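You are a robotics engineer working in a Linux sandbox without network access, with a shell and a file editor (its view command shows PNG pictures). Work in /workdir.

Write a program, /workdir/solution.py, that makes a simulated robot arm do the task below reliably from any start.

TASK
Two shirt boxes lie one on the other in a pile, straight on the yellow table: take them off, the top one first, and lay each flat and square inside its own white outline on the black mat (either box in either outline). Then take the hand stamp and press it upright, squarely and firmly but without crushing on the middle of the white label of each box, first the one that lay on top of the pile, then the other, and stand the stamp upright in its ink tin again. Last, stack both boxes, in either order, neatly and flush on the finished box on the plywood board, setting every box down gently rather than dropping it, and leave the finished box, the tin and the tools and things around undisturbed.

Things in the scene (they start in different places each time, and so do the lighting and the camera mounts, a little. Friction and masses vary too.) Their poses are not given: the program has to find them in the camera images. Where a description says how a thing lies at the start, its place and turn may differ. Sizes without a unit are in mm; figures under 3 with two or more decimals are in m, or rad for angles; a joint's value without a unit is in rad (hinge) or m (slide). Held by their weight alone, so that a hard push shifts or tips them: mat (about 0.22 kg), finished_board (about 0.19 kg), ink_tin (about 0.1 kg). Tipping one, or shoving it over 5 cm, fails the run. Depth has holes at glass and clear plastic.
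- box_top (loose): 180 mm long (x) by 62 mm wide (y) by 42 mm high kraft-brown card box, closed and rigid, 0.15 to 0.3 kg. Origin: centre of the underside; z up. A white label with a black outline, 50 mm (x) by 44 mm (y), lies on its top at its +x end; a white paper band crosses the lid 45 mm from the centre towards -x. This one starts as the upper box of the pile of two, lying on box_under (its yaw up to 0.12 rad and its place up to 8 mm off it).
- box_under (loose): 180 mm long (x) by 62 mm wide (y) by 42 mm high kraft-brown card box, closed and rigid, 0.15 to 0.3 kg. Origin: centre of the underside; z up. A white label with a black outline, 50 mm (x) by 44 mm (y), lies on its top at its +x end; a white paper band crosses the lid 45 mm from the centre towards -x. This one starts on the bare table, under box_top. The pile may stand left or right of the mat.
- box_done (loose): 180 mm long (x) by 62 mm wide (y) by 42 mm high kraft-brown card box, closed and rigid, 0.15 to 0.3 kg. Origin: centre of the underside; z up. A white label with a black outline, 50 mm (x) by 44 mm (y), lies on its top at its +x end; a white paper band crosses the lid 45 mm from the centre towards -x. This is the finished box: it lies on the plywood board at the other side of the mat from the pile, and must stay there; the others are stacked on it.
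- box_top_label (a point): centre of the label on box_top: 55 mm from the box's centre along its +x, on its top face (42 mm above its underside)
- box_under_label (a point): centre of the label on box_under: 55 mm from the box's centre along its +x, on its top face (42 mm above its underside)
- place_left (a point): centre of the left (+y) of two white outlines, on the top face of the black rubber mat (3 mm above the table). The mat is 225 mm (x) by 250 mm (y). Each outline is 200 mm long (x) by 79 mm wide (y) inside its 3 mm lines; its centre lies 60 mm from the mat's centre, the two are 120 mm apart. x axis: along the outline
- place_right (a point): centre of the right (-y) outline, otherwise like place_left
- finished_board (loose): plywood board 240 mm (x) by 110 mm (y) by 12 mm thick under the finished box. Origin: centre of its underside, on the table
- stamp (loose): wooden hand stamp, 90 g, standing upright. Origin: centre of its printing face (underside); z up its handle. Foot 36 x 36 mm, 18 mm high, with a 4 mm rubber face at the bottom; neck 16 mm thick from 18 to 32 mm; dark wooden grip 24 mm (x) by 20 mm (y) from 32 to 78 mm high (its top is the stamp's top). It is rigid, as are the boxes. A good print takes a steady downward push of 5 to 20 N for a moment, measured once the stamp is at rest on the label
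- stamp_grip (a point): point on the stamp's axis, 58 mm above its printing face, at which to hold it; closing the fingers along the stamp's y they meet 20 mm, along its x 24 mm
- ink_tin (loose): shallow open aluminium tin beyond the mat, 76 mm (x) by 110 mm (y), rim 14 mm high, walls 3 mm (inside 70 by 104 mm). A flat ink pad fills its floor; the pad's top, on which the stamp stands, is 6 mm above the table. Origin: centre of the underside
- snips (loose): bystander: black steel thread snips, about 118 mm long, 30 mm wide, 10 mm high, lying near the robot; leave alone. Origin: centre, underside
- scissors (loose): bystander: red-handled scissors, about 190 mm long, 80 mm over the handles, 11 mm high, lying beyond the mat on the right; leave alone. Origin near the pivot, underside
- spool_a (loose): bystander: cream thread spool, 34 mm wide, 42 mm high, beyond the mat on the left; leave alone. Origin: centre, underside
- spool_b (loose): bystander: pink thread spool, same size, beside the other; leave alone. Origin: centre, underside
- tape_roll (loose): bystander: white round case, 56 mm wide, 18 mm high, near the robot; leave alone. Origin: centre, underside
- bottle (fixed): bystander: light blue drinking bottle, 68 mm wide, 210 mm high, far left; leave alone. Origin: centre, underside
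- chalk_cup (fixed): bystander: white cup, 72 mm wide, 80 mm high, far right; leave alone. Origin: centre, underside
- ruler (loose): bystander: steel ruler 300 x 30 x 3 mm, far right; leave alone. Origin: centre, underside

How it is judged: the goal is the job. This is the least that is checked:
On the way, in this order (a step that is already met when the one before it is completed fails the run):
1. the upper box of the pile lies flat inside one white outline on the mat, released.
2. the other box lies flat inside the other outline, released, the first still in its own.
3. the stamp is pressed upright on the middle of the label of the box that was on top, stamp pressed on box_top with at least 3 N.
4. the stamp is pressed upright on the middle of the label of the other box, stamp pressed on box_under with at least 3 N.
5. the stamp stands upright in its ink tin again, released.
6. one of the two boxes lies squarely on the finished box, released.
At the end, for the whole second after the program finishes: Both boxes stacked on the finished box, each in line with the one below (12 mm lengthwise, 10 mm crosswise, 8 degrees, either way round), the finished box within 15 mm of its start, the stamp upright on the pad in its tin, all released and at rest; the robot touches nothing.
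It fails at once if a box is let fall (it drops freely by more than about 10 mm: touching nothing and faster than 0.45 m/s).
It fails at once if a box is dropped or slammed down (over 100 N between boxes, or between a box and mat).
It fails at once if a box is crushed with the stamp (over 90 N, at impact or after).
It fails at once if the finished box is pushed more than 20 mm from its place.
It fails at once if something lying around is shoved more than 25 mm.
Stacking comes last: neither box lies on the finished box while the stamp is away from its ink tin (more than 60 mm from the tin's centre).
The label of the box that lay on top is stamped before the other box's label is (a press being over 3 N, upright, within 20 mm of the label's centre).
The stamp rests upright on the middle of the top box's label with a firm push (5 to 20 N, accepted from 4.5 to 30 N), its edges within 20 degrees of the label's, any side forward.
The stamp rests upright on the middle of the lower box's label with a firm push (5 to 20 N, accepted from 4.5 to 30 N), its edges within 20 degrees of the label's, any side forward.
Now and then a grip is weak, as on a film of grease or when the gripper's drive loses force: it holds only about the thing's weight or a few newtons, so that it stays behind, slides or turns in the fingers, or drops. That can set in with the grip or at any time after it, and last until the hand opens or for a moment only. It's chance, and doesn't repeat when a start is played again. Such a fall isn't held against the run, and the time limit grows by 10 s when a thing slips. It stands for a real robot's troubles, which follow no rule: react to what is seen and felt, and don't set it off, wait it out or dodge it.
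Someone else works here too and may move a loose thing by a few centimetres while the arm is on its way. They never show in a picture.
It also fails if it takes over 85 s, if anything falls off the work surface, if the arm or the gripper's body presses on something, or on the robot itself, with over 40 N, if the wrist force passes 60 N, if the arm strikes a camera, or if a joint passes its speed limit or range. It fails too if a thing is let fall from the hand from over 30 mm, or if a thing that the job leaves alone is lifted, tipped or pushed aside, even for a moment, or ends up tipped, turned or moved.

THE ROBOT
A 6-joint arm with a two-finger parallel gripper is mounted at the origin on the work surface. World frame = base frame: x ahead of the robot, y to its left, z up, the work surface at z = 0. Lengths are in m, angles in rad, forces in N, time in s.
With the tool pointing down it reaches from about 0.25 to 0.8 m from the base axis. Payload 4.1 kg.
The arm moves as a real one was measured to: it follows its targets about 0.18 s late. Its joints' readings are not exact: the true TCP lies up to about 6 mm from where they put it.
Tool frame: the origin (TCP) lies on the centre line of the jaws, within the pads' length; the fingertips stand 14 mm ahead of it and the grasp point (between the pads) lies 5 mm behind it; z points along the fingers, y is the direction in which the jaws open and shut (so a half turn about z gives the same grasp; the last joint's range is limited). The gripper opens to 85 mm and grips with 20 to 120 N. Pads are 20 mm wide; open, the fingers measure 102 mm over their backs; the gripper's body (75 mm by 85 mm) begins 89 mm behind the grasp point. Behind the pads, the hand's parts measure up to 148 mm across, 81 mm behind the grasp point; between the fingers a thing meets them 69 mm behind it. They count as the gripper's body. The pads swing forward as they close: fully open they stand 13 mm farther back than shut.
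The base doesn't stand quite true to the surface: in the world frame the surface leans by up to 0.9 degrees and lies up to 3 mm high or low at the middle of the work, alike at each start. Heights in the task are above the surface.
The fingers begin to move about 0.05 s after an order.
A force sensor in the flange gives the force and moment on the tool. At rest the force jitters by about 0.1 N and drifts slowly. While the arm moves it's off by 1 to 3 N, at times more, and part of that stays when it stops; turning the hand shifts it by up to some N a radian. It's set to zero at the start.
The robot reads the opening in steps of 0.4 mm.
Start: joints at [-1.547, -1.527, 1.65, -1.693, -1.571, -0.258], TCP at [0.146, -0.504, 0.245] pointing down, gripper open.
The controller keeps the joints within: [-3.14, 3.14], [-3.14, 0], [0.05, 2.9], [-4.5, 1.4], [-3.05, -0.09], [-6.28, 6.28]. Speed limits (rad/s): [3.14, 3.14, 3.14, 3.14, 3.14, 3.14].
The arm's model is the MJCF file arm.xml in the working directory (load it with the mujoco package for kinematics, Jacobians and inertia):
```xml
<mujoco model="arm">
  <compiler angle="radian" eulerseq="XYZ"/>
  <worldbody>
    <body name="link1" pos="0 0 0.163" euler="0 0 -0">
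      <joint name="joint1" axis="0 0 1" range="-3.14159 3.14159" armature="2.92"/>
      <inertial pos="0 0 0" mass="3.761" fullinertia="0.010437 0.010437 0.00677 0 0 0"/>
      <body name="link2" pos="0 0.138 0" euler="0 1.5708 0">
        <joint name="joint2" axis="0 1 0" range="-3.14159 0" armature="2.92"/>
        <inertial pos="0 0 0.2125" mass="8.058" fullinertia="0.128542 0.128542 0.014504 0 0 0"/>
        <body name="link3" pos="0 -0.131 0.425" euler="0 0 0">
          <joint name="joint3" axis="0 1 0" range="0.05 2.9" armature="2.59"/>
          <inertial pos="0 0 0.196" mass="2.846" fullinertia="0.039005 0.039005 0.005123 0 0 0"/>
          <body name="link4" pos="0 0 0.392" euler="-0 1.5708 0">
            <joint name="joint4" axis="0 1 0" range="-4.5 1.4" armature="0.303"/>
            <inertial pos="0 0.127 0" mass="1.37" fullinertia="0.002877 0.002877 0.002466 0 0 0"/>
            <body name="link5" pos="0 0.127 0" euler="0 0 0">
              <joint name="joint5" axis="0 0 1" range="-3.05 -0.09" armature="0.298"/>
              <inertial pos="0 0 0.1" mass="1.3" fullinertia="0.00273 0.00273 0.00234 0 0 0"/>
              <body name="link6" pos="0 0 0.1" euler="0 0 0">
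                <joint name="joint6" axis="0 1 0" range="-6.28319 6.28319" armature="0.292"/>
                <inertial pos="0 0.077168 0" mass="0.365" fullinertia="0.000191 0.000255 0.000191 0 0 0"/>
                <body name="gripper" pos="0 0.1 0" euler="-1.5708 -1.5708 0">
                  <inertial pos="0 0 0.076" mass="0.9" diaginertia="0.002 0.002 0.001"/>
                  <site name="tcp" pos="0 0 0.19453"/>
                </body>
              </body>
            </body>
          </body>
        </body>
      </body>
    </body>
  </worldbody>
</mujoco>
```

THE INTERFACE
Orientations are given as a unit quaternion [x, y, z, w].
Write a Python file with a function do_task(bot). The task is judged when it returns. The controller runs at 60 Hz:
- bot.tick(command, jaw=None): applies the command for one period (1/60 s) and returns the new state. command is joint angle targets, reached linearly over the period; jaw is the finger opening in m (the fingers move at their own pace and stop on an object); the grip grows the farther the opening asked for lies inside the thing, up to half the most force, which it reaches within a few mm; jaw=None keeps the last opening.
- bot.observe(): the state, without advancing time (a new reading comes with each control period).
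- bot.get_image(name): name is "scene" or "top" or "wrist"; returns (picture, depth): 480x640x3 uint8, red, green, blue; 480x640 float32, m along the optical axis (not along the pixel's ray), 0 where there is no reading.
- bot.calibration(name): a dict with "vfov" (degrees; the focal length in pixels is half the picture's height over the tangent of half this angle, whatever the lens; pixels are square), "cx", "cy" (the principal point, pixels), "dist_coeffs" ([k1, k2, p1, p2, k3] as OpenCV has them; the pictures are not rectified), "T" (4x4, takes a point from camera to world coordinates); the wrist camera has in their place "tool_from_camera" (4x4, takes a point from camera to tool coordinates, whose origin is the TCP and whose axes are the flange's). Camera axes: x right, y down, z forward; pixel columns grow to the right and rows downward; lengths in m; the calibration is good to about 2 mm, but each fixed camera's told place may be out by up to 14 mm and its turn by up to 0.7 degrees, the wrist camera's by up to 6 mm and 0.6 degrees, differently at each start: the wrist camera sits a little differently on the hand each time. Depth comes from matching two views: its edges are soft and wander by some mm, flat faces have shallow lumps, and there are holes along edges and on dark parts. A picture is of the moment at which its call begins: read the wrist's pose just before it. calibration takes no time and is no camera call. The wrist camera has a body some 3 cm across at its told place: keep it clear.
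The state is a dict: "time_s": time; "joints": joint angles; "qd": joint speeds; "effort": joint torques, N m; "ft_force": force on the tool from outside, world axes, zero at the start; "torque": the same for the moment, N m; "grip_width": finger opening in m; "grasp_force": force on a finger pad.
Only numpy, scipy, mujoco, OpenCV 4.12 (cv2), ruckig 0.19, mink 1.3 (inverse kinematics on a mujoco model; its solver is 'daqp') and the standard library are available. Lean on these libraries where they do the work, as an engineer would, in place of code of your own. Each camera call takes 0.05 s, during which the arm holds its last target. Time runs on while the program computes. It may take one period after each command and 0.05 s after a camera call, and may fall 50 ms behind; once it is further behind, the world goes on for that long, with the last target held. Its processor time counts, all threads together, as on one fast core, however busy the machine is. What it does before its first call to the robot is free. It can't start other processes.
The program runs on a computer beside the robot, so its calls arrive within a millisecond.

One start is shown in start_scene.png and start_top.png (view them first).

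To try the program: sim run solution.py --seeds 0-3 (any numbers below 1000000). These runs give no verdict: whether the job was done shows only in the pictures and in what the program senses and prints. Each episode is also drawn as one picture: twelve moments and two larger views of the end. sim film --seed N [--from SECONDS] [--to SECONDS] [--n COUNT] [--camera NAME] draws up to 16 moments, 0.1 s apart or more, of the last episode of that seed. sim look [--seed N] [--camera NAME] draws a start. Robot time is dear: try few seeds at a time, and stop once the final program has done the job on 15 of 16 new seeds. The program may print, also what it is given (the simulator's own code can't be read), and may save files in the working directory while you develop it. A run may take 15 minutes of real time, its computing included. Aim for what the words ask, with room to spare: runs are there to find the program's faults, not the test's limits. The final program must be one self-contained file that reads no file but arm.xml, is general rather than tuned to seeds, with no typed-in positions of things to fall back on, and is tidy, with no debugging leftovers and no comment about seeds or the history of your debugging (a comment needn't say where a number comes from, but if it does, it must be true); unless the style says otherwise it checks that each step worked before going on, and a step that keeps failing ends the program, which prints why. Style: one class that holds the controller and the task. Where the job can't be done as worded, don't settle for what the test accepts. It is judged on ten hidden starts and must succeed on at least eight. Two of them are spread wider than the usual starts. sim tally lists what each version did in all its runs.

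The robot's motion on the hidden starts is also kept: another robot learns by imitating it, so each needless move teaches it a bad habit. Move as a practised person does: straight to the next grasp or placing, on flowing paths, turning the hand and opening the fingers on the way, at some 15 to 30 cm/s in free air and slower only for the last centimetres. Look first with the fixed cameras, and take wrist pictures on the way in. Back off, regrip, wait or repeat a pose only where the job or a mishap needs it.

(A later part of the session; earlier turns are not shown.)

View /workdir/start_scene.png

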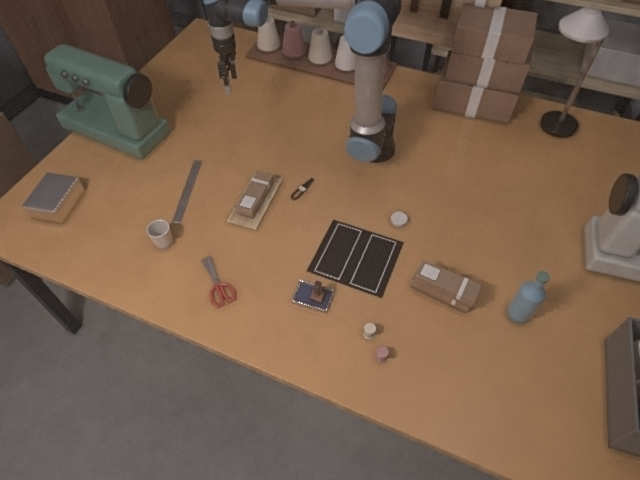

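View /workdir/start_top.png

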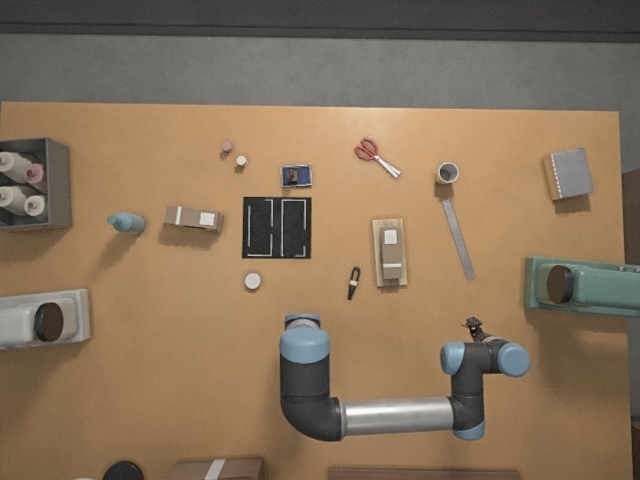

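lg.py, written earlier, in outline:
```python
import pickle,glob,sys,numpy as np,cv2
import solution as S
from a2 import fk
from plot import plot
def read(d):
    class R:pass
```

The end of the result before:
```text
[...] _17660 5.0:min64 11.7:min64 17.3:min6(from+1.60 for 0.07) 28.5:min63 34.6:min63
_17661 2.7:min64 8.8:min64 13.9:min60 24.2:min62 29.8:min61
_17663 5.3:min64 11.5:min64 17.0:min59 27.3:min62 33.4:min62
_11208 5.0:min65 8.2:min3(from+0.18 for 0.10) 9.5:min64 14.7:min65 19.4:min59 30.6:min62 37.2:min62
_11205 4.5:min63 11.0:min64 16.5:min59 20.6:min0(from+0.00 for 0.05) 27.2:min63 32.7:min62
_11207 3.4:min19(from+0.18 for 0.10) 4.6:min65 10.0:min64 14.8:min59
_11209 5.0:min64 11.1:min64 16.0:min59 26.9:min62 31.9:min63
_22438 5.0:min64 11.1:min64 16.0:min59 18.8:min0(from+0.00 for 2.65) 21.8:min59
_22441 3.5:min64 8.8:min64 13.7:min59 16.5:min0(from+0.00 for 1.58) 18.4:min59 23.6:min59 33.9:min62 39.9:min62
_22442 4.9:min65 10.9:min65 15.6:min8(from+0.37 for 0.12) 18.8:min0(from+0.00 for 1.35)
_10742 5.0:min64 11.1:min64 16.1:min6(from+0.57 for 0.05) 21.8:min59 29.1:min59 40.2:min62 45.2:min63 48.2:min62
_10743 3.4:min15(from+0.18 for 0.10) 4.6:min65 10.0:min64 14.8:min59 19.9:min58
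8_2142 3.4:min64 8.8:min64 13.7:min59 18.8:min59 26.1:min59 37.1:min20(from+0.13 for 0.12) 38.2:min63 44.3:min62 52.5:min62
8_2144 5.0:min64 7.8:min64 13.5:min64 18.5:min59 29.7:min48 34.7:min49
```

```bash
cd /workdir && python lg.py 2144 ticks 29.35 29.95; python lg.py 2142 ticks 36.9 38.4
```

```text
29.358 [495.4 -66.9  20.3] [495.3 -66.8  23. ] F [-3.7 -1.6  0.1] M [ 1.  -2.  -6.3] w 84.8 g 0.0
29.375 [495.4 -66.9  20.3] [495.3 -66.8  22.6] F [-2.9 -1.6 -0.1] M [ 1.2 -3.2 -6.6] w 83.7 g 0.0
29.392 [495.4 -66.9  20.3] [495.3 -66.8  22.2] F [-3.2 -1.4 -0.3] M [ 0.8 -3.6 -6.9] w 81.4 g 0.0
29.408 [495.4 -66.9  20.3] [495.3 -66.8  21.9] F [-3.1 -1.4 -0.5] M [ 0.6 -2.8 -6.9] w 79.2 g 0.0
29.425 [495.4 -66.9  20.3] [495.3 -66.9  21.6] F [-3.4 -1.5 -0.6] M [ 1.6 -2.6 -6.6] w 76.5 g 0.0
29.442 [495.4 -66.9  20.3] [495.3 -66.9  21.4] F [-3.5 -1.6 -0.4] M [ 2.  -2.8 -6.8] w 74.3 g 0.0
29.458 [495.4 -66.9  20.3] [495.3 -66.9  21.2] F [-3.3 -1.6 -0.4] M [ 2.  -4.  -6.5] w 71.6 g 0.0
29.475 [495.4 -66.9  20.4] [495.3 -66.9  21.1] F [-3.4 -2.  -0.4] M [ 1.2 -3.3 -6.4] w 69.0 g 0.0
29.492 [495.4 -66.9  20.6] [495.3 -66.9  20.9] F [-3.5 -1.5 -0.1] M [ 1.  -3.8 -7.5] w 66.7 g 0.0
29.508 [495.4 -66.9  20.8] [495.3 -66.9  20.8] F [-3.6 -1.8 -0.3] M [ 1.  -3.4 -7.2] w 64.8 g 0.0
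29.525 [495.4 -66.9  20.9] [495.3 -66.9  20.7] F [-3.9 -1.7 -0.2] M [ 1.  -3.3 -6.9] w 63.7 g 0.0
29.542 [495.4 -66.9  21.1] [495.3 -66.9  20.7] F [-3.7 -1.7 -0.1] M [ 1.2 -3.9 -7.4] w 62.6 g 0.0
29.558 [495.4 -66.9  21.3] [495.3 -67.   20.7] F [-10.6  -2.1  17. ] M [ 38.4 210.3  -3.9] w 61.5 g 11.5
29.575 [495.4 -66.9  21.4] [495.4 -67.   20.9] F [-15.2   0.6  19.2] M [ 87.6 324.5  -4.9] w 61.1 g 31.4
29.592 [495.4 -66.9  21.6] [495.4 -67.   21.1] F [-16.7   1.   22.8] M [118.8 362.1  -6.5] w 60.3 g 50.1
29.658 [495.4 -66.9  21.9] [495.3 -67.   21.4] F [-8.5 -1.2  8.3] M [ 31.6 145.3  -8.7] w 59.6 g 62.5
29.675 [495.4 -66.9  22.4] [495.3 -67.   21.4] F [-7.9 -1.3  6.4] M [ 22.9 119.7  -7.9] w 59.6 g 62.9
29.692 [495.4 -66.9  23.3] [495.3 -67.   21.4] F [-6.7 -1.5  4.7] M [13.1 93.4 -8.7] w 59.6 g 63.3
29.708 [495.4 -66.9  24.4] [495.3 -67.   21.4] F [-5.5 -2.   2.4] M [ 2.6 58.  -9. ] w 59.6 g 63.8
29.725 [495.4 -66.9  25.8] [495.3 -67.   21.5] F [-3.8 -2.4 -1.4] M [-15.9   4.1  -9. ] w 59.6 g 64.6
29.742 [495.4 -66.9  27.4] [495.3 -67.   21.6] F [-3.4 -1.7 -2.5] M [ 0.9 -7.1 -6.4] w 59.6 g 64.8
29.758 [495.4 -66.9  29.4] [495.2 -66.9  21.7] F [-3.6 -1.8 -2.8] M [ 2.8 -3.3 -6.7] w 59.6 g 64.7
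29.775 [495.4 -66.9  36. ] [495.2 -66.9  21.9] F [-3.5 -1.4 -3.1] M [ 1.5 -2.2 -7.3] w 59.6 g 64.7
29.842 [495.3 -67.5  43.8] [494.9 -66.8  24.8] F [-4.1 -1.6 -3.3] M [ 4.3  1.5 -6.1] w 59.6 g 64.7
29.858 [495.3 -68.4  46.9] [495.  -66.8  26. ] F [-4.  -1.9 -3. ] M [ 3.5  0.  -6.5] w 59.6 g 64.7
29.875 [495.2 -70.   49.9] [495.1 -66.8  27.3] F [-3.2 -1.6 -3.6] M [  2.3 -11.4  -5.9] w 59.6 g 64.7
29.892 [495.1 -72.3  52.9] [495.  -66.8  28.7] F [-3.5 -1.3 -4.4] M [ 6.4 -1.4 -6.3] w 59.6 g 64.7
29.908 [494.9 -75.2  55.7] [495.  -66.9  30.4] F [-3.5 -0.6 -3.7] M [11.3 -1.8 -6.7] w 59.6 g 64.7
29.925 [494.7 -78.6  58.3] [495.  -67.1  32.3] F [-3.8 -0.5 -3.9] M [16.5 -1.  -7.1] w 59.6 g 64.7
29.942 [494.5 -82.3  60.8] [495.  -67.5  34.3] F [-3.4  0.7 -4. ] M [21.9 -0.9 -6.2] w 59.6 g 64.7
36.900 [462.6  37.2  20.7] [462.4  37.2  21.6] F [ 0.4 -2.2  0. ] M [2.9 1.8 7.2] w 71.6 g 0.0
36.917 [462.6  37.2  20.8] [462.5  37.2  21.5] F [ 0.3 -2.1  0.1] M [3.1 0.9 7. ] w 69.0 g 0.0
36.933 [462.6  37.2  21. ] [462.5  37.2  21.3] F [ 0.5 -2.   0.3] M [3.5 1.9 6.6] w 66.7 g 0.0
36.950 [462.6  37.2  21.2] [462.5  37.2  21.2] F [ 0.4 -2.1  0.3] M [3.9 1.1 7.2] w 64.8 g 0.0
36.967 [462.6  37.2  21.3] [462.5  37.2  21.2] F [ 0.7 -2.1  0.3] M [3.1 1.8 7.6] w 63.7 g 0.0
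36.983 [462.6  37.2  21.5] [462.5  37.2  21.1] F [ 0.5 -1.9  0.2] M [4.  2.3 6.4] w 62.6 g 0.0
37.000 [462.6  37.2  21.7] [462.5  37.1  21.1] F [-7.4 -3.6 19.1] M [  7.1 243.8   5.6] w 61.5 g 11.6
37.017 [462.6  37.2  21.8] [462.6  37.1  21.3] F [-13.5  -1.5  24.2] M [ 37.1 395.8   7.6] w 61.1 g 31.4
37.033 [462.6  37.2  22. ] [462.6  37.1  21.5] F [-15.5  -1.1  28.5] M [ 56.3 453.1   5.4] w 60.3 g 50.1
37.100 [462.6  37.2  22.3] [462.5  37.1  21.8] F [-6.2 -1.9 10.6] M [  8.3 191.9   3.5] w 59.9 g 62.1
37.117 [462.6  37.2  22.8] [462.5  37.1  21.8] F [-5.  -2.3  8.3] M [  4.1 159.6   3.8] w 59.6 g 62.5
37.133 [462.6  37.2  23.7] [462.5  37.1  21.8] F [-3.9 -2.3  6.5] M [  0.2 128.1   3.6] w 59.6 g 63.0
37.150 [462.6  37.2  24.8] [462.5  37.1  21.8] F [-2.7 -2.2  3.8] M [-5.1 89.3  5.3] w 59.6 g 63.5
37.167 [462.6  37.2  26.2] [462.5  37.2  21.9] F [ 0.3 -2.4 -1.7] M [-9.4  6.1  8.1] w 59.6 g 63.9
37.183 [462.6  37.2  27.8] [462.5  37.2  22. ] F [ 0.9 -2.1 -2.6] M [ 5.7 -7.   5.9] w 59.6 g 63.8
37.200 [462.6  37.2  29.8] [462.4  37.2  22.1] F [ 0.7 -2.  -3.2] M [3.5 1.7 5.1] w 59.6 g 63.7
37.217 [462.6  37.2  32. ] [462.4  37.2  22.4] F [ 0.5 -1.7 -3.4] M [4.1 2.6 6. ] w 59.6 g 63.7
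37.233 [462.6  37.2  34.5] [462.3  37.2  22.7] F [ 0.3 -2.  -3.4] M [-5.5  7.3  5.6] w 60.7 g 37.3
37.250 [462.4  37.2  22.7] [462.3  37.2  23.3] F [ 0.7 -1.6 -2.6] M [4.1 1.  6.5] w 61.1 g 21.6
37.267 [462.4  37.2  22.7] [462.3  37.2  24. ] F [ 0.2 -1.6 -2.8] M [5.6 0.3 5.5] w 61.1 g 20.9
37.283 [462.4  37.2  22.7] [462.3  37.2  24.8] F [-0.9 -2.6 -0.6] M [ 6.7 14.8  5.6] w 61.1 g 20.1
37.300 [462.4  37.2  22.7] [462.5  37.2  25.4] F [-0.1 -1.3  0.5] M [13.8 10.3  6.8] w 61.1 g 19.7
37.317 [462.4  37.2  22.7] [462.6  37.2  25.7] F [ 0.1 -1.6 -0.3] M [15.2 12.5  5.8] w 61.1 g 19.5
37.333 [462.4  37.2  22.7] [462.7  37.2  25.7] F [-0.6 -1.7  1.3] M [ 9.9 31.4  3.6] w 61.1 g 19.8
37.400 [462.4  37.2  22.7] [462.7  37.1  24.9] F [ 1.1 -2.4  2.4] M [-0.3 -1.6  6.4] w 61.1 g 20.2
37.417 [462.4  37.2  22.7] [462.7  37.1  24.7] F [ 0.7 -2.4  2. ] M [-0.1 -1.2  6.2] w 61.1 g 20.4
37.433 [462.4  37.2  22.7] [462.7  37.1  24.4] F [ 1.  -2.4  2.2] M [-0.4 -1.3  6.4] w 61.1 g 20.5
37.450 [462.4  37.2  22.7] [462.7  37.2  24.2] F [ 0.6 -1.4  0. ] M [6.7 3.1 5.9] w 62.6 g 0.0
37.467 [462.4  37.2  22.7] [462.6  37.2  23.9] F [ 0.8 -2.1  0.1] M [3.3 1.5 5.9] w 64.8 g 0.0
37.483 [462.4  37.2  22.7] [462.5  37.2  23.7] F [ 0.6 -2.1  0.1] M [5.1 2.6 6.4] w 67.1 g 0.0
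37.500 [462.4  37.2  22.7] [462.5  37.2  23.5] F [ 0.6 -2.   0. ] M [4.2 1.8 5.9] w 69.7 g 0.0
37.517 [462.4  37.2  22.7] [462.5  37.2  23.4] F [ 0.6 -1.9  0.2] M [4.1 1.8 6. ] w 72.0 g 0.0
37.583 [462.4  37.2  22.7] [462.4  37.2  23.1] F [ 0.4 -2.   0.1] M [5.1 1.2 5.6] w 82.2 g 0.0
37.600 [462.4  37.2  22.7] [462.4  37.2  23. ] F [ 0.6 -1.9  0.2] M [5.3 0.8 5.9] w 84.1 g 0.0
37.617 [462.4  37.2  22.7] [462.4  37.2  23. ] F [ 0.8 -2.   0.2] M [4.2 0.8 5.9] w 84.8 g 0.0
37.633 [462.4  37.2  22.7] [462.4  37.2  22.9] F [ 0.6 -2.1 -0.1] M [ 4.5 -0.5  5.1] w 84.8 g 0.0
37.650 [462.4  37.2  22.7] [462.4  37.2  22.9] F [ 0.6 -2.   0. ] M [ 6.2 -0.1  5.5] w 84.8 g 0.0
37.667 [462.4  37.2  22.7] [462.4  37.2  22.9] F [ 0.7 -2.2  0.1] M [4.7 1.1 5.5] w 84.8 g 0.0
37.683 [462.4  37.2  22.7] [462.4  37.2  22.8] F [ 0.5 -2.  -0.2] M [5.  0.1 6.6] w 84.8 g 0.0
37.700 [462.4  37.2  22.7] [462.4  37.2  22.8] F [ 0.6 -1.8 -0.1] M [3.8 0.7 6.2] w 84.8 g 0.0
37.767 [462.6  37.1  21.7] [462.4  37.2  22.8] F [ 0.4 -1.8  0.1] M [ 4.6 -0.1  6. ] w 84.8 g 0.0
37.783 [462.7  37.   21.4] [462.4  37.2  22.8] F [ 0.6 -1.9 -0.1] M [4.2 1.1 5.6] w 84.8 g 0.0
37.800 [462.7  37.   21.1] [462.4  37.2  22.8] F [ 0.2 -1.9  0.1] M [5.2 1.1 5.8] w 84.8 g 0.0
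37.817 [462.8  36.9  21. ] [462.5  37.2  22.7] F [ 0.1 -2.   0.1] M [5.2 0.2 5.2] w 84.8 g 0.0
37.833 [462.8  36.9  20.8] [462.5  37.2  22.6] F [ 0.4 -2.   0.1] M [ 4.5 -0.3  5.2] w 84.8 g 0.0
37.850 [462.8  36.9  20.8] [462.5  37.2  22.5] F [ 0.7 -2.1  0.3] M [4.2 1.1 6.8] w 84.8 g 0.0
37.867 [462.8  36.9  20.8] [462.6  37.1  22.4] F [ 0.3 -2.2  0.2] M [4.1 1.1 5.5] w 84.8 g 0.0
37.883 [462.8  36.9  20.8] [462.6  37.1  22.2] F [ 0.5 -1.8  0.2] M [3.4 1.8 7. ] w 84.8 g 0.0
37.900 [462.8  36.9  20.8] [462.6  37.1  22. ] F [ 0.7 -1.6 -0.3] M [4.7 0.9 6.5] w 84.8 g 0.0
37.917 [462.8  36.9  20.8] [462.6  37.1  21.9] F [ 0.6 -2.  -0.2] M [ 3.1 -0.   5.5] w 83.7 g 0.0
37.933 [462.8  36.9  20.8] [462.7  37.1  21.7] F [ 0.9 -1.9 -0.1] M [3.7 0.4 6.5] w 81.4 g 0.0
37.950 [462.8  36.9  20.8] [462.7  37.   21.6] F [ 0.7 -1.5 -0.2] M [4.1 0.2 4.9] w 79.2 g 0.0
37.967 [462.8  36.9  20.8] [462.7  37.   21.5] F [ 0.5 -1.8 -0.5] M [ 3.7 -0.3  5.3] w 76.5 g 0.0
37.983 [462.8  36.9  20.8] [462.7  37.   21.4] F [ 0.7 -1.6 -0.5] M [ 3.9 -0.8  5.9] w 74.3 g 0.0
38.000 [462.8  36.9  20.8] [462.7  37.   21.3] F [ 0.7 -1.6 -0.5] M [ 4.5 -0.6  5.9] w 71.6 g 0.0
38.017 [462.8  36.9  20.9] [462.7  37.   21.2] F [ 0.5 -1.7 -0.6] M [ 5.  -0.8  4.9] w 69.0 g 0.0
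38.033 [462.8  36.9  21.1] [462.7  37.   21.1] F [ 0.4 -1.7 -0.5] M [ 4.6 -0.4  5.6] w 66.7 g 0.0
38.050 [462.8  36.9  21.3] [462.7  37.   21.1] F [ 0.3 -1.6 -0.2] M [ 3.9 -0.8  5.8] w 64.8 g 0.0
38.067 [462.8  36.9  21.4] [462.8  37.   21. ] F [ 0.3 -1.5 -0.3] M [4.  0.7 6.1] w 63.7 g 0.0
38.083 [462.8  36.9  21.6] [462.8  37.   21. ] F [ 0.3 -1.8 -0.2] M [ 4.5 -0.2  5.8] w 62.6 g 0.0
38.100 [462.8  36.9  21.8] [462.8  37.   21. ] F [-6.2  0.  16.2] M [ 70.7 196.7  -3.3] w 61.5 g 11.6
38.117 [462.8  36.9  21.9] [462.8  37.   21.2] F [-12.   -0.2  21.4] M [ 67.6 347.1  -4.9] w 61.1 g 31.5
38.133 [462.8  36.9  22.1] [462.9  37.   21.4] F [-14.    0.3  24.8] M [ 89.9 393.1  -7.6] w 60.3 g 50.1
38.200 [462.8  36.9  22.4] [462.8  37.   21.7] F [-4.2 -0.8  6.3] M [ 41.7 125.8 -11.7] w 59.6 g 62.9
38.217 [462.8  36.9  22.9] [462.8  37.   21.8] F [-2.8 -0.7  4.1] M [ 37.2  90.8 -11.9] w 59.6 g 63.4
38.233 [462.8  36.9  23.8] [462.8  37.   21.8] F [-1.1 -1.   1.5] M [28.1 45.3 -5.5] w 59.6 g 63.9
38.250 [462.8  36.9  24.9] [462.8  37.   21.8] F [ 0.3 -1.3 -1.3] M [19.6  6.7 -0.1] w 59.6 g 64.5
38.267 [462.8  36.9  26.3] [462.8  37.   21.9] F [ 0.5 -1.9 -3.3] M [ 2.  -0.5  5.8] w 59.6 g 65.0
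38.283 [462.8  36.9  27.9] [462.7  37.   21.9] F [ 0.2 -1.9 -3.6] M [ 5.1 -0.3  5.6] w 59.6 g 65.0
38.300 [462.8  36.9  29.9] [462.6  37.   22.1] F [ 0.4 -1.6 -3.8] M [ 4.4 -0.3  5.3] w 59.6 g 65.0
38.317 [462.8  36.9  32.1] [462.6  37.   22.4] F [ 0.5 -2.  -3.8] M [ 4.4 -0.8  4.9] w 59.6 g 65.0
38.333 [462.8  36.9  34.6] [462.5  37.   22.8] F [ 0.2 -2.  -3.7] M [5.5 0.6 5.6] w 59.6 g 65.0
38.350 [462.8  36.9  37.4] [462.5  37.   23.3] F [ 0.8 -1.6 -3.9] M [5.1 0.3 6.6] w 59.6 g 65.0
38.367 [462.8  37.   40.4] [462.5  37.   24.1] F [ 0.8 -2.  -3.9] M [4.8 1.2 7.2] w 59.6 g 65.0
38.383 [462.9  37.3  43.5] [462.4  37.   25. ] F [ 0.5 -2.1 -3.7] M [4.4 0.4 6. ] w 59.6 g 65.0
38.400 [463.1  38.2  46.2] [462.4  37.   26.1] F [ 0.6 -2.1 -4.1] M [4.2 0.9 6.3] w 59.6 g 65.0
```

```bash
cd /workdir && python - <<'EOF'
import lg,numpy as np
r=lg.read(lg.find('2144'))
k=np.isclose(r.jaw,.045)&(r.g<58)&(r.t>29)
for i in np.flatnonzero(k):print('%.3f'%r.t[i],r.p[i,:3]*1e3,r.F[i],r.M[i]*100,r.w[i],r.g[i])
EOF
python lg.py 2144 ticks 31.75 32.1
```

```text
29.958 [495.  -68.   36.6] [-3.5  0.5 -4. ] [20.8 -2.6 -6.5] 0.059943 55.415359139442444
30.025 [495.  -73.7  46.5] [-3.3 -0.  -2.4] [14.  -0.5 -5.5] 0.06032 49.85751450061798
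30.042 [495.  -75.8  49. ] [-3.1 -0.5 -2. ] [ 0.  -1.9 -6.4] 0.06032 49.41274881362915
30.058 [495.  -78.   51.3] [-3.3  0.6 -2. ] [17.2 -8.9 -7.9] 0.06032 49.42102789878845
30.075 [494.9 -80.4  53.5] [-3.   1.2 -1.9] [32.7 -5.3 -6. ] 0.06032 49.39790189266205
30.092 [494.8 -83.1  55.5] [-2.9  1.  -1.9] [26.3 -4.1 -6.2] 0.06032 49.23439979553223
30.108 [494.7 -86.   57.6] [-3.1  0.2 -2.6] [23.3 -3.2 -7.7] 0.06032 49.20634925365448
30.125 [494.6 -89.2  59.5] [-3.6  0.  -2.6] [18.6 -2.9 -6.6] 0.06032 49.1553658246994
30.142 [494.4 -92.6  61.3] [-3.3 -0.5 -2. ] [15.7 -2.4 -6.4] 0.06032 49.14482653141022
30.208 [ 493.7 -107.8   68.1] [-2.9 -2.2 -2.2] [-7.1 -0.1 -5.2] 0.06032 49.119393825531006
30.225 [ 493.5 -111.8   69.7] [-2.3 -2.6 -1.2] [-20.9  -2.4  -5. ] 0.06032 49.10687506198883
30.242 [ 493.3 -115.6   71.2] [-2.3 -1.2 -2.1] [-3.8 -4.6 -6.5] 0.06032 49.1020131111145
30.258 [ 493.1 -119.4   72.6] [-2.4 -0.5 -2.4] [13.3 -3.5 -7. ] 0.06032 49.0970778465271
30.275 [ 492.9 -123.2   73.9] [-2.4 -1.2 -2.8] [ 8.9 -1.7 -6.9] 0.06032 49.096477031707764
30.292 [ 492.7 -127.1   75.2] [-2.2 -1.3 -3.1] [ 6.2 -2.5 -6.5] 0.06032 49.095743894577026
30.308 [ 492.5 -131.1   76.5] [-2.  -1.3 -2.7] [ 3.4 -2.1 -5.7] 0.06032 49.095128774642944
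30.325 [ 492.3 -135.1   77.8] [-2.  -1.1 -3.3] [ 2.4 -1.8 -6.3] 0.06032 49.094393849372864
30.392 [ 491.4 -151.3   82.6] [-2.2 -3.4 -2.9] [-13.9  -1.4  -5.9] 0.06032 49.11012589931488
30.408 [ 491.2 -155.3   83.6] [-2.7 -4.3 -2.2] [-26.   -2.   -6.2] 0.06032 49.117934703826904
30.425 [ 491.  -159.    84.6] [-2.9 -3.1 -2.1] [-8.6 -2.4 -6. ] 0.06032 49.12297189235687
30.442 [ 490.8 -162.6   85.5] [-2.7 -2.1 -1.8] [ 7.2 -5.3 -6.1] 0.06032 49.12956655025482
30.458 [ 490.5 -166.3   86.3] [-2.8 -1.9 -2.2] [ 3.5 -2.8 -5.8] 0.06032 49.12961304187775
30.475 [ 490.3 -169.9   87. ] [-3.1 -1.5 -2.3] [ 3.7 -4.6 -5.8] 0.06032 49.13035690784454
30.492 [ 490.  -173.6   87.7] [-2.8 -1.5 -2.7] [ 1.3 -3.6 -5.8] 0.06032 49.13047134876251
30.508 [ 489.7 -177.3   88.4] [-3.5 -1.3 -2.2] [ 0.1 -5.4 -6.4] 0.06032 49.132495522499084
30.575 [ 488.1 -191.9   90.3] [-3.5 -2.8 -2.6] [-15.6  -0.9  -5.8] 0.06032 49.1422176361084
30.592 [ 487.6 -195.4   90.7] [-2.9 -3.9 -2.5] [-23.8  -0.8  -5.4] 0.06032 49.14322793483734
30.608 [ 487.2 -198.7   91. ] [-2.6 -2.5 -2.3] [-11.2   1.8  -6.2] 0.06032 49.14377152919769
30.625 [ 486.8 -201.8   91.3] [-2.5 -1.1 -2.8] [ 1.9 -1.2 -5.7] 0.06032 49.145992398262024
30.642 [ 486.5 -204.9   91.6] [-2.5 -1.5 -2.6] [-1.   0.  -5.9] 0.06032 49.146015644073486
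30.658 [ 486.1 -207.9   91.8] [-2.7 -1.3 -3.3] [-2.1  0.1 -5.9] 0.06032 49.145851135253906
30.675 [ 485.8 -211.    92. ] [-3.2 -1.7 -3. ] [-3.2  0.1 -5.5] 0.06032 49.14557218551636
30.692 [ 485.5 -213.9   92.2] [-3.2 -2.2 -3.4] [-3.  -1.1 -6.1] 0.06032 49.14448320865631
30.758 [ 484.6 -225.5   92.8] [-2.5 -1.8 -2.4] [-13.1  -0.3  -4.5] 0.06032 49.12282705307007
30.775 [ 484.4 -228.2   92.9] [-2.9 -2.3 -2.4] [-18.2  -1.   -5.1] 0.06032 49.12062406539917
30.792 [ 484.2 -230.7   92.9] [-2.9 -2.  -1.8] [-9.3  0.6 -6.1] 0.06032 49.11927938461304
30.808 [ 484.  -233.1   92.9] [-3.1 -1.5 -2. ] [-0.  -1.5 -5.5] 0.06032 49.11479830741882
30.825 [ 483.9 -235.4   92.9] [-2.4 -1.4 -2.3] [-1.9  1.1 -4.9] 0.06032 49.11346614360809
30.842 [ 483.7 -237.7   92.9] [-3.1 -1.4 -2.4] [-2.  -0.2 -4.9] 0.06032 49.112656116485596
30.858 [ 483.6 -240.    92.9] [-3.1 -2.2 -2.1] [-3.8 -1.2 -5.7] 0.06032 49.11327838897705
30.875 [ 483.5 -242.2   92.8] [-3.4 -2.  -2.2] [-4.  -0.8 -5.6] 0.06032 49.11339998245239
30.942 [ 483.4 -250.6   92.1] [-2.5 -2.3 -2.8] [-10.6  -2.2  -6.3] 0.06032 49.11704778671265
30.958 [ 483.3 -252.5   91.8] [-2.8 -2.5 -2.2] [-15.1  -3.   -5.1] 0.06032 49.11782383918762
30.975 [ 483.2 -254.1   91.5] [-3.4 -1.8 -2.5] [-9.5 -0.9 -5.1] 0.06032 49.116718769073486
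30.992 [ 483.2 -255.7   91.1] [-2.9 -1.6 -2.3] [-7.8 -3.1 -5.1] 0.06032 49.11522924900055
31.008 [ 483.1 -257.2   90.6] [-3.1 -2.2 -2.2] [-11.   -3.1  -6.2] 0.06032 49.11615550518036
31.025 [ 483.1 -258.5   90. ] [-3.  -1.7 -2.3] [-11.9  -3.9  -5.8] 0.06032 49.116230607032776
31.042 [ 483.  -259.7   89.3] [-2.8 -1.9 -2.7] [-10.9  -2.8  -5.1] 0.06032 49.116801023483276
31.058 [ 482.9 -260.7   88.6] [-3.1 -1.8 -2.5] [-11.7  -2.1  -6.1] 0.06032 49.117496609687805
31.075 [ 482.8 -261.7   87.8] [-3.1 -2.1 -1.9] [-9.6 -2.9 -5.5] 0.06032 49.11781311035156
31.092 [ 482.7 -262.4   87. ] [-3.1 -2.5 -2.1] [-8.4 -2.5 -6.3] 0.06032 49.11855161190033
31.108 [ 482.6 -263.1   86.1] [-3.  -2.3 -2.4] [-7.9 -2.3 -5.5] 0.06032 49.119365215301514
31.125 [ 482.5 -263.7   85.3] [-3.3 -2.3 -2.5] [-6.3 -2.1 -5.2] 0.06032 49.119781851768494
31.142 [ 482.5 -264.1   84.5] [-3.4 -1.9 -2.5] [-5.5 -1.4 -6. ] 0.06032 49.12025570869446
31.158 [ 482.4 -264.5   83.6] [-3.9 -1.8 -2.7] [-4.3 -2.1 -6.1] 0.06032 49.12050783634186
31.175 [ 482.3 -264.9   82.8] [-3.6 -1.8 -2.8] [-3.3 -2.4 -6.8] 0.06032 49.12116587162018
31.192 [ 482.3 -265.2   82. ] [-3.7 -1.5 -2.7] [-2.9 -2.3 -5.3] 0.06032 49.12173271179199
31.208 [ 482.2 -265.4   81.2] [-3.4 -1.4 -3. ] [-2.6 -3.2 -5.1] 0.06032 49.12194013595581
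31.225 [ 482.2 -265.6   80.5] [-3.3 -1.3 -2.9] [-1.3 -2.8 -5.5] 0.06032 49.12202775478363
31.242 [ 482.2 -265.8   79.9] [-3.3 -1.2 -3.1] [-0.5 -2.7 -5.7] 0.06032 49.122254848480225
31.258 [ 482.1 -265.9   79.3] [-3.5 -1.5 -2.9] [-0.1 -2.8 -5.9] 0.06032 49.12216544151306
31.275 [ 482.1 -266.    78.7] [-3.4 -1.4 -3. ] [-0.2 -1.9 -6.1] 0.06032 49.122397899627686
31.292 [ 482.1 -266.1   78.2] [-3.4 -1.6 -3. ] [-0.3 -2.7 -5.4] 0.06032 49.12214398384094
31.308 [ 482.1 -266.2   77.7] [-3.6 -1.4 -3.2] [ 0.2 -1.8 -6.8] 0.06032 49.122424721717834
31.325 [ 482.1 -266.3   77.3] [-3.6 -1.4 -2.6] [ 0.4 -2.  -6.8] 0.06032 49.12190794944763
31.342 [ 482.1 -266.3   77. ] [-3.6 -1.8 -2.8] [ 0.5 -3.  -6.9] 0.06032 49.12193834781647
31.358 [ 482.1 -266.4   76.6] [-3.4 -1.4 -2.7] [ 0.2 -2.3 -6.1] 0.06032 49.12169694900513
31.375 [ 482.1 -266.4   76.3] [-3.5 -1.7 -2.6] [ 0.9 -3.4 -5.7] 0.06032 49.12154138088226
31.392 [ 482.1 -266.5   76.1] [-3.6 -1.9 -2.6] [ 0.2 -3.3 -5.7] 0.06032 49.121164083480835
31.408 [ 482.1 -266.5   75.8] [-3.8 -1.5 -2.5] [ 0.6 -3.3 -6.2] 0.06032 49.12124454975128
31.425 [ 482.1 -266.5   75.6] [-3.8 -1.6 -2.4] [ 1.4 -3.6 -6.6] 0.06032 49.12098169326782
31.442 [ 482.1 -266.5   75.4] [-3.8 -1.9 -2.4] [ 0.2 -3.  -6.4] 0.06032 49.12110507488251
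31.458 [ 482.1 -266.5   75.2] [-3.6 -1.6 -2.1] [ 0.5 -3.5 -5.5] 0.06032 49.1210800409317
31.475 [ 482.1 -266.6   75. ] [-3.6 -1.7 -2.3] [ 0.  -3.4 -6.4] 0.06032 49.12118375301361
31.492 [ 482.1 -266.6   74.9] [-3.6 -1.8 -2.3] [ 0.7 -3.7 -6.3] 0.06032 49.12140905857086
31.508 [ 482.1 -266.6   74.7] [-3.8 -1.7 -2.3] [ 0.8 -3.  -6.8] 0.06032 49.120752811431885
31.525 [ 482.1 -266.6   74.6] [-3.6 -1.4 -2.3] [ 0.9 -4.2 -6.6] 0.06032 49.120675921440125
31.542 [ 482.1 -266.6   74.4] [-3.7 -1.9 -2.5] [ 1.3 -3.4 -6.5] 0.06032 49.12170946598053
31.558 [ 482.1 -266.6   74.3] [-3.4 -1.6 -2.6] [ 1.8 -3.6 -6.8] 0.06032 49.12065088748932
31.575 [ 482.1 -266.6   74.1] [-3.4 -1.5 -2.7] [ 0.4 -2.7 -6.4] 0.06032 49.120434522628784
31.592 [ 482.1 -266.6   74. ] [-3.4 -1.9 -2.5] [ 1.8 -3.3 -6.2] 0.06032 49.12092626094818
31.608 [ 482.1 -266.6   73.9] [-3.2 -1.5 -2.6] [ 0.9 -2.4 -5.9] 0.06032 49.12089765071869
31.625 [ 482.1 -266.6   73.7] [-3.4 -1.4 -2.4] [ 1.8 -3.2 -7. ] 0.06032 49.121278524398804
31.642 [ 482.1 -266.6   73.6] [-3.6 -1.5 -2.7] [ 0.7 -2.3 -5.9] 0.06032 49.121230244636536
31.658 [ 482.1 -266.6   73.5] [-3.6 -1.3 -2.6] [ 0.8 -3.2 -6.3] 0.06032 49.12062048912048
31.675 [ 482.1 -266.6   73.4] [-3.6 -1.6 -2.6] [ 0.4 -3.3 -6.7] 0.06032 49.12003934383392
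31.692 [ 482.1 -266.6   73.3] [-3.4 -1.3 -2.7] [ 1.5 -3.3 -6.2] 0.06032 49.12065625190735
31.708 [ 482.1 -266.6   73.1] [-3.7 -1.7 -2.6] [ 1.8 -2.8 -6.3] 0.06032 49.12021100521088
31.725 [ 482.1 -266.6   73. ] [-3.4 -1.5 -2.6] [ 0.6 -1.9 -7.1] 0.06032 49.120983481407166
31.742 [ 482.1 -266.6   72.9] [-3.8 -1.6 -2.7] [ 1.4 -2.7 -6.3] 0.06032 49.12094235420227
31.758 [ 482.1 -266.6   72.8] [-3.6 -1.4 -2.7] [ 0.9 -2.7 -6.1] 0.06032 49.12018418312073
31.775 [ 482.1 -266.6   72.6] [-3.5 -1.6 -2.9] [ 1.3 -2.9 -6.6] 0.06032 49.12103354930878
31.792 [ 482.1 -266.6   72.5] [-3.6 -1.6 -2.7] [ 2.1 -2.1 -6.5] 0.06032 49.121147990226746
31.808 [ 482.1 -266.6   72.4] [-3.6 -1.6 -2.4] [ 2.4 -2.8 -6.3] 0.06032 49.12122666835785
31.825 [ 482.1 -266.6   72.3] [-3.5 -1.7 -2.7] [ 2.  -3.3 -6.6] 0.06032 49.12111222743988
31.842 [ 482.1 -266.6   72.2] [-3.4 -1.8 -2.7] [ 2.1 -3.5 -6.9] 0.06032 49.12060797214508
31.858 [ 482.1 -266.6   72.1] [-3.7 -1.7 -2.8] [ 1.2 -1.8 -6.2] 0.06032 49.12089407444
31.875 [ 482.1 -266.6   71.9] [-3.6 -1.8 -2.4] [ 2.4 -0.2 -7.6] 0.06032 49.13510262966156
31.892 [ 482.1 -266.7   71.8] [-4.5 -1.1  1.5] [33.9 28.5 -5.9] 0.06032 47.77842342853546
31.908 [ 482.1 -266.7   71.8] [-4.6 -1.2  2.5] [33.7 32.  -6.6] 0.06032 47.5941663980484
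31.925 [ 482.1 -266.7   71.7] [-4.6 -1.   3.1] [35.4 37.7 -7.1] 0.06032 47.695709466934204
35.342 [489.6  -8.8  76.1] [-4.  -1.1 -1.8] [-10.4  -0.7  -5.6] 0.059943 52.01273560523987
35.358 [489.5 -13.   77.6] [-3.6 -2.7 -2.2] [-24.   -3.1  -6.5] 0.059943 52.216277718544006
35.375 [489.4 -17.   79. ] [-2.6 -1.6 -2.6] [-2.  -6.5 -6.1] 0.059943 52.21957325935364
35.392 [489.3 -20.9  80.3] [-3.4 -0.2 -2.9] [14.  -2.4 -5.4] 0.059943 52.22431004047394
35.408 [489.2 -24.9  81.6] [-3.4 -0.6 -3.4] [ 9.6 -1.5 -6.6] 0.059943 51.4223313331604
35.425 [489.  -29.1  83. ] [-3.  -0.9 -3. ] [ 7.6 -1.6 -5.9] 0.059943 50.872398018836975
35.442 [488.9 -33.2  84.3] [-3.9 -0.8 -2.7] [ 5.3 -2.5 -5.7] 0.059943 50.85704505443573
35.458 [488.8 -37.4  85.7] [-4.4 -0.9 -2.3] [ 5.1 -1.  -5.9] 0.059943 50.65806806087494
35.475 [488.7 -41.7  87.1] [-4.2 -0.5 -2.6] [ 3.5 -2.2 -5.9] 0.059943 50.601813197135925
35.492 [488.6 -45.9  88.4] [-3.9 -1.2 -3. ] [ 2.5 -2.8 -7.2] 0.059943 50.60136795043945
35.508 [488.5 -50.2  89.8] [-3.6 -1.8 -3.3] [ 2.3 -1.8 -5.3] 0.059943 50.58985769748688
35.525 [488.4 -54.5  91.2] [-3.5 -1.4 -3.5] [ 2.1 -1.7 -5.3] 0.059943 50.563355684280396
35.542 [488.3 -58.7  92.5] [-4.4 -1.2 -2.8] [ 2.4 -2.7 -6.3] 0.059943 50.561211705207825
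35.558 [488.2 -63.   93.9] [-4.1 -1.1 -3.4] [ 2.3 -1.4 -5.4] 0.059943 50.55644452571869
35.575 [488.  -67.3  95.2] [-4.  -1.7 -3.1] [ 1.5 -1.7 -6.1] 0.059943 50.552549958229065
35.592 [487.9 -71.5  96.6] [-4.5 -1.1 -2.1] [ 2.4 -2.8 -6.1] 0.059943 50.550992488861084
35.658 [487.5 -89.1 102.1] [-3.4 -1.4 -2.4] [-14.3  -1.5  -6.3] 0.059943 50.54700314998627
35.675 [487.4 -93.5 103.4] [-2.7 -3.6 -1.8] [-25.2  -2.1  -5.6] 0.059943 50.52823483943939
35.692 [487.3 -97.6 104.7] [-2.7 -1.6 -2.4] [-5.7 -4.1 -6.9] 0.059943 50.51916003227234
35.708 [ 487.2 -101.7  106. ] [-3.3 -0.  -2.8] [11.6 -3.2 -6.1] 0.059943 50.52255570888519
35.725 [ 487.  -105.8  107.3] [-3.5 -0.7 -2.8] [ 7.1 -0.4 -6.7] 0.059943 50.52222490310669
35.742 [ 486.9 -109.9  108.6] [-3.5 -1.1 -2.9] [ 6.1 -0.6 -5.7] 0.059943 50.52185833454132
35.758 [ 486.8 -114.1  109.9] [-4.  -1.1 -3. ] [ 4.2 -1.3 -5.7] 0.059943 50.52067995071411
35.775 [ 486.8 -118.4  111.2] [-3.6 -1.1 -2.1] [ 2.3 -2.5 -5.9] 0.059943 50.51969110965729
35.842 [ 486.5 -135.6  116.5] [-3.4 -0.7 -2.7] [-15.6  -0.5  -5.4] 0.059943 50.5288964509964
35.858 [ 486.4 -139.8  117.7] [-3.6 -2.8 -2.3] [-26.2  -4.6  -6. ] 0.059943 50.53365647792816
35.875 [ 486.4 -143.7  118.9] [-3.9 -1.6 -2.2] [-8.4 -4.2 -6.2] 0.059943 50.539830923080444
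35.892 [ 486.3 -147.5  120.1] [-3.3 -0.9 -2.6] [ 6.5 -4.5 -5.5] 0.059943 50.546645522117615
35.908 [ 486.1 -151.4  121.2] [-3.9 -0.7 -2.5] [ 2.7 -3.6 -4.9] 0.059943 50.54655969142914
35.925 [ 486.  -155.2  122.3] [-3.8 -0.7 -2.6] [ 1.7 -2.7 -5.9] 0.059943 50.546355843544006
35.942 [ 485.8 -159.1  123.3] [-3.6 -0.5 -2.3] [ 0.4 -4.  -4.6] 0.059943 50.54584801197052
35.958 [ 485.7 -162.9  124.4] [-4.3 -1.4 -2.3] [-1.9 -2.5 -5.7] 0.059943 50.545905232429504
36.025 [ 484.9 -178.2  128. ] [-4.  -2.  -2.1] [-13.6  -1.8  -6. ] 0.059943 50.554112792015076
36.042 [ 484.8 -181.9  128.8] [-4.1 -2.9 -1.8] [-24.9  -3.2  -6.1] 0.059943 50.55533945560455
36.058 [ 484.6 -185.3  129.5] [-3.1 -1.3 -2.2] [-9.4 -0.6 -5.9] 0.059943 50.558021664619446
36.075 [ 484.4 -188.6  130.2] [-2.6 -0.8 -2.7] [ 4.9 -3.6 -5.7] 0.059943 50.563504099845886
36.092 [ 484.2 -191.9  130.7] [-2.7 -1.5 -2.7] [ 1.2 -3.2 -5.2] 0.059943 50.56335389614105
36.108 [ 484.  -195.2  131.3] [-2.1 -1.6 -2.6] [ 0.3 -2.3 -5. ] 0.059943 50.563223361968994
36.125 [ 483.8 -198.5  131.8] [-3.  -1.6 -2.5] [-1.7 -3.1 -5.8] 0.059943 50.56334137916565
36.142 [ 483.6 -201.7  132.2] [-3.3 -1.6 -2.1] [-3.2 -3.2 -5.2] 0.059943 50.56362748146057
36.208 [ 482.6 -214.3  133.5] [-3.7 -2.6 -3. ] [-12.3  -1.   -5.5] 0.059943 50.56833207607269
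36.225 [ 482.4 -217.3  133.8] [-3.7 -2.6 -2.4] [-19.7  -1.   -6.3] 0.059943 50.567768812179565
36.242 [ 482.1 -220.1  134. ] [-3.7 -2.  -2. ] [-7.5  1.2 -5.4] 0.059943 50.56855380535126
36.258 [ 481.9 -222.7  134.2] [-3.8 -1.4 -2.2] [ 1.4 -0.9 -6. ] 0.059943 50.57069420814514
36.275 [ 481.8 -225.4  134.3] [-3.7 -1.4 -1.9] [-0.8  1.3 -5.5] 0.059943 50.57029724121094
36.292 [ 481.6 -228.   134.4] [-3.6 -1.1 -1.9] [-2.9 -0.5 -5.5] 0.059943 50.56953012943268
36.308 [ 481.5 -230.5  134.5] [-4.  -1.3 -2.4] [-2.2 -1.9 -5.6] 0.059943 50.56873619556427
36.325 [ 481.4 -233.   134.6] [-3.2 -1.4 -3. ] [-3.1 -1.6 -6.6] 0.059943 50.567357540130615
36.392 [ 481.1 -242.7  134.6] [-2.8 -2.5 -2.5] [-10.7  -0.8  -6.1] 0.059943 50.5551141500473
36.408 [ 481.  -244.9  134.5] [-3.2 -2.8 -2.7] [-15.3  -2.3  -6.1] 0.059943 50.55144488811493
36.425 [ 480.9 -246.9  134.4] [-3.  -2.3 -2.4] [-9.   0.4 -6. ] 0.059943 50.54983198642731
36.442 [ 480.9 -248.9  134.3] [-3.4 -2.5 -2.2] [-1.4 -3.8 -6.3] 0.059943 50.546289682388306
36.458 [ 480.8 -250.8  134.1] [-3.4 -2.4 -2.4] [-3.9 -1.2 -5.3] 0.059943 50.54398477077484
36.475 [ 480.8 -252.6  133.8] [-2.9 -2.2 -1.8] [-5.3 -1.8 -5.8] 0.059943 50.541924834251404
36.492 [ 480.7 -254.3  133.5] [-3.  -1.7 -1.5] [-7.9 -1.1 -4.8] 0.059943 50.54069101810455
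36.508 [ 480.7 -255.9  133.1] [-3.7 -2.6 -1.8] [-8.8 -1.8 -5.2] 0.059943 50.53973615169525
36.575 [ 480.5 -261.1  130.5] [-3.6 -2.2 -2.5] [-10.9  -2.7  -6.3] 0.059943 50.54147779941559
36.592 [ 480.5 -262.   129.7] [-3.4 -2.3 -3. ] [-10.7  -2.7  -5.4] 0.059943 50.54323375225067
36.608 [ 480.4 -262.8  128.9] [-3.5 -2.  -3.5] [-7.5  0.6 -4.8] 0.059943 50.54293513298035
36.625 [ 480.3 -263.5  128.1] [-3.4 -2.1 -3. ] [-7.1 -1.2 -5.3] 0.059943 50.54166913032532
36.642 [ 480.3 -264.1  127.3] [-3.7 -2.1 -3. ] [-7.  -2.4 -5.7] 0.059943 50.54183542728424
36.658 [ 480.3 -264.6  126.6] [-3.6 -1.6 -2.9] [-6.3 -2.1 -5. ] 0.059943 50.542155504226685
36.675 [ 480.3 -265.   125.7] [-3.6 -1.9 -3.4] [-4.3 -2.7 -6.2] 0.059943 50.54302632808685
36.692 [ 480.3 -265.4  124.9] [-3.1 -1.9 -3.3] [-3.6 -1.2 -5.7] 0.059943 50.54376482963562
36.708 [ 480.3 -265.7  124.1] [-3.4 -1.8 -3.1] [-2.1 -2.9 -6. ] 0.059943 50.544151067733765
36.725 [ 480.2 -265.9  123.4] [-3.5 -1.5 -2.8] [-1.3 -2.4 -6.6] 0.059943 50.544753670692444
36.742 [ 480.2 -266.1  122.7] [-3.2 -2.  -2.7] [-2.3 -2.8 -5.2] 0.059943 50.54499864578247
36.758 [ 480.2 -266.3  122. ] [-3.  -1.8 -3. ] [-1.2 -2.  -5.7] 0.059943 50.5448842048645
36.775 [ 480.2 -266.4  121.4] [-3.  -1.7 -3. ] [-0.2 -2.  -6.6] 0.059943 50.54516315460205
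36.792 [ 480.2 -266.5  120.8] [-3.1 -1.7 -2.8] [ 0.2 -1.  -6.6] 0.059943 50.545275807380676
36.808 [ 480.2 -266.6  120.3] [-3.1 -1.6 -3.1] [ 0.1 -2.5 -6.2] 0.059943 50.545307993888855
36.825 [ 480.2 -266.7  119.8] [-3.1 -1.9 -2.5] [ 0.7 -2.4 -6.3] 0.059943 50.54508984088898
36.842 [ 480.2 -266.8  119.4] [-3.  -1.6 -2.6] [ 0.7 -3.4 -5.5] 0.059943 50.54504692554474
36.858 [ 480.2 -266.8  119. ] [-3.1 -1.8 -2.8] [ 0.1 -2.  -5.1] 0.059943 50.5446857213974
36.875 [ 480.2 -266.9  118.7] [-3.  -1.8 -2.5] [ 1.9 -3.5 -5.4] 0.059943 50.544551610946655
36.892 [ 480.2 -266.9  118.3] [-2.8 -1.5 -2.8] [-0.1 -2.4 -6.1] 0.059943 50.54474651813507
36.908 [ 480.2 -267.   118.1] [-2.7 -1.6 -2.6] [ 1.6 -2.4 -5.6] 0.059943 50.54449260234833
36.925 [ 480.2 -267.   117.8] [-2.8 -1.6 -2.5] [ 0.5 -3.3 -5.6] 0.059943 50.54410636425018
36.942 [ 480.2 -267.   117.6] [-3.1 -1.2 -2.5] [ 0.8 -3.  -5.8] 0.059943 50.54407775402069
36.958 [ 480.2 -267.   117.4] [-3.2 -1.6 -2.3] [ 1.2 -2.3 -6. ] 0.059943 50.543779134750366
36.975 [ 480.2 -267.1  117.2] [-3.2 -1.8 -2.5] [ 1.5 -2.9 -6.5] 0.059943 50.54376661777496
36.992 [ 480.2 -267.1  117. ] [-3.2 -1.6 -2.4] [ 0.8 -2.3 -6.1] 0.059943 50.544079542160034
37.008 [ 480.2 -267.1  116.8] [-3.4 -1.6 -2.5] [ 1.7 -2.2 -6.1] 0.059943 50.54357349872589
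37.025 [ 480.2 -267.1  116.7] [-3.  -1.3 -2.4] [ 0.6 -2.  -5.2] 0.059943 50.543619990348816
37.042 [ 480.2 -267.1  116.5] [-3.1 -1.5 -2.4] [ 0.3 -3.  -5.4] 0.059943 50.54357171058655
37.058 [ 480.2 -267.1  116.4] [-3.1 -1.5 -2.4] [ 1.  -2.1 -5.4] 0.059943 50.544113516807556
37.075 [ 480.2 -267.1  116.2] [-3.3 -1.4 -2.4] [ 1.1 -3.2 -5.3] 0.059943 50.543586015701294
37.092 [ 480.2 -267.1  116.1] [-3.2 -1.3 -2.2] [ 1.3 -3.3 -5.3] 0.059943 50.544313788414
37.108 [ 480.2 -267.1  115.9] [-3.3 -1.4 -2.4] [ 0.8 -2.7 -5.6] 0.059943 50.543444752693176
37.125 [ 480.2 -267.1  115.8] [-3.5 -1.6 -2.3] [ 0.5 -3.4 -5.7] 0.059943 50.54340720176697
37.142 [ 480.2 -267.1  115.7] [-3.1 -1.3 -2.3] [ 1.3 -3.8 -5. ] 0.059943 50.54369509220123
37.158 [ 480.2 -267.1  115.6] [-3.5 -1.5 -2.1] [ 1.4 -3.  -5.1] 0.059943 50.54368078708649
37.175 [ 480.2 -267.1  115.4] [-3.5 -1.5 -2.5] [ 1.5 -4.  -5.9] 0.059943 50.543421506881714
37.192 [ 480.2 -267.1  115.3] [-3.3 -1.6 -2.2] [ 0.7 -2.6 -6. ] 0.059943 50.54346442222595
37.208 [ 480.2 -267.1  115.2] [-3.4 -1.6 -2.2] [ 1.9 -3.2 -6.2] 0.059943 50.544206500053406
37.225 [ 480.2 -267.1  115.1] [-3.4 -1.4 -2.4] [ 0.7 -2.1 -6.2] 0.059943 50.54345726966858
37.242 [ 480.2 -267.1  114.9] [-3.4 -1.5 -2.2] [ 1.8 -3.3 -6.1] 0.059943 50.54341435432434
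37.258 [ 480.2 -267.1  114.8] [-3.3 -1.5 -2.4] [ 2.2 -2.5 -5.8] 0.059943 50.54432988166809
37.275 [ 480.2 -267.1  114.7] [-3.1 -1.3 -2.5] [ 1.1 -3.1 -6.3] 0.059943 50.54410457611084
37.292 [ 480.2 -267.1  114.6] [-3.2 -1.2 -2.2] [ 1.5 -1.7 -6.2] 0.059943 50.544342398643494
37.308 [ 480.2 -267.2  114.5] [-3.  -1.3 -2.3] [ 1.5 -2.4 -5.1] 0.059943 50.54436922073364
37.325 [ 480.2 -267.1  114.3] [-3.2 -1.3 -2.1] [ 0.4 -3.5 -5. ] 0.059943 50.543811321258545
37.342 [ 480.2 -267.2  114.2] [-3.2 -1.5 -2.4] [ 1.7 -2.4 -5.5] 0.059943 50.54466784000397
37.358 [ 480.2 -267.2  114.1] [-3.2 -1.6 -2.3] [ 0.1 -2.8 -6. ] 0.059943 50.54385244846344
37.375 [ 480.2 -267.2  114. ] [-3.2 -1.4 -1.9] [ 2.8  0.9 -5.7] 0.059943 50.578935742378235
37.392 [ 480.2 -267.2  113.9] [-4.1 -0.7  2.5] [35.4 27.1 -3.2] 0.06032 49.06150460243225
37.408 [ 480.3 -267.2  113.9] [-4.3 -0.6  3. ] [36.1 33.9 -5.2] 0.06032 49.21897888183594
37.425 [ 480.3 -267.2  113.8] [-4.9 -0.6  4.2] [40.3 47.3 -6.2] 0.06032 49.405229687690735
31.758 [ 482.2 -266.8   71.8] [ 482.1 -266.6   72.8] F [-3.6 -1.4 -2.7] M [ 0.9 -2.7 -6.1] w 60.3 g 49.1
31.775 [ 482.2 -266.8   71.6] [ 482.1 -266.6   72.6] F [-3.5 -1.6 -2.9] M [ 1.3 -2.9 -6.6] w 60.3 g 49.1
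31.792 [ 482.2 -266.8   71.5] [ 482.1 -266.6   72.5] F [-3.6 -1.6 -2.7] M [ 2.1 -2.1 -6.5] w 60.3 g 49.1
31.808 [ 482.2 -266.8   71.4] [ 482.1 -266.6   72.4] F [-3.6 -1.6 -2.4] M [ 2.4 -2.8 -6.3] w 60.3 g 49.1
31.825 [ 482.2 -266.8   71.3] [ 482.1 -266.6   72.3] F [-3.5 -1.7 -2.7] M [ 2.  -3.3 -6.6] w 60.3 g 49.1
31.842 [ 482.2 -266.8   71.2] [ 482.1 -266.6   72.2] F [-3.4 -1.8 -2.7] M [ 2.1 -3.5 -6.9] w 60.3 g 49.1
31.858 [ 482.2 -266.8   71.1] [ 482.1 -266.6   72.1] F [-3.7 -1.7 -2.8] M [ 1.2 -1.8 -6.2] w 60.3 g 49.1
31.875 [ 482.2 -266.8   70.9] [ 482.1 -266.6   71.9] F [-3.6 -1.8 -2.4] M [ 2.4 -0.2 -7.6] w 60.3 g 49.1
31.892 [ 482.2 -266.8   70.8] [ 482.1 -266.7   71.8] F [-4.5 -1.1  1.5] M [33.9 28.5 -5.9] w 60.3 g 47.8
31.908 [ 482.2 -266.8   71.8] [ 482.1 -266.7   71.8] F [-4.6 -1.2  2.5] M [33.7 32.  -6.6] w 60.3 g 47.6
31.925 [ 482.2 -266.8   71.8] [ 482.1 -266.7   71.7] F [-4.6 -1.   3.1] M [35.4 37.7 -7.1] w 60.3 g 47.7
31.992 [ 482.2 -266.8   71.8] [ 482.2 -266.8   71.7] F [-4.8 -1.   2.8] M [35.3 38.3 -6.5] w 60.3 g 47.7
32.008 [ 482.2 -266.8   71.8] [ 482.2 -266.8   71.7] F [-4.5 -1.1  2.2] M [28.4 30.3 -6.9] w 60.3 g 47.6
32.025 [ 482.2 -266.8   71.8] [ 482.2 -266.8   71.7] F [-4.3 -1.   1.5] M [22.2 23.  -6.3] w 60.3 g 47.6
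32.042 [ 482.2 -266.8   71.8] [ 482.2 -266.7   71.7] F [-3.4 -1.6 -2.1] M [ 2.   1.3 -4.9] w 61.8 g 11.9
32.058 [ 482.2 -266.8   71.8] [ 482.2 -266.7   71.7] F [-3.  -1.3 -0.2] M [ 4.6 -2.8 -5.8] w 63.7 g 0.0
32.075 [ 482.2 -266.8   71.8] [ 482.2 -266.7   71.7] F [-3.4 -1.5 -0.1] M [ 2.3 -1.1 -6.1] w 66.4 g 0.0
32.092 [ 482.2 -266.8   71.8] [ 482.2 -266.7   71.7] F [-3.4 -1.6 -0.3] M [ 2.  -1.6 -5.7] w 68.6 g 0.0
```

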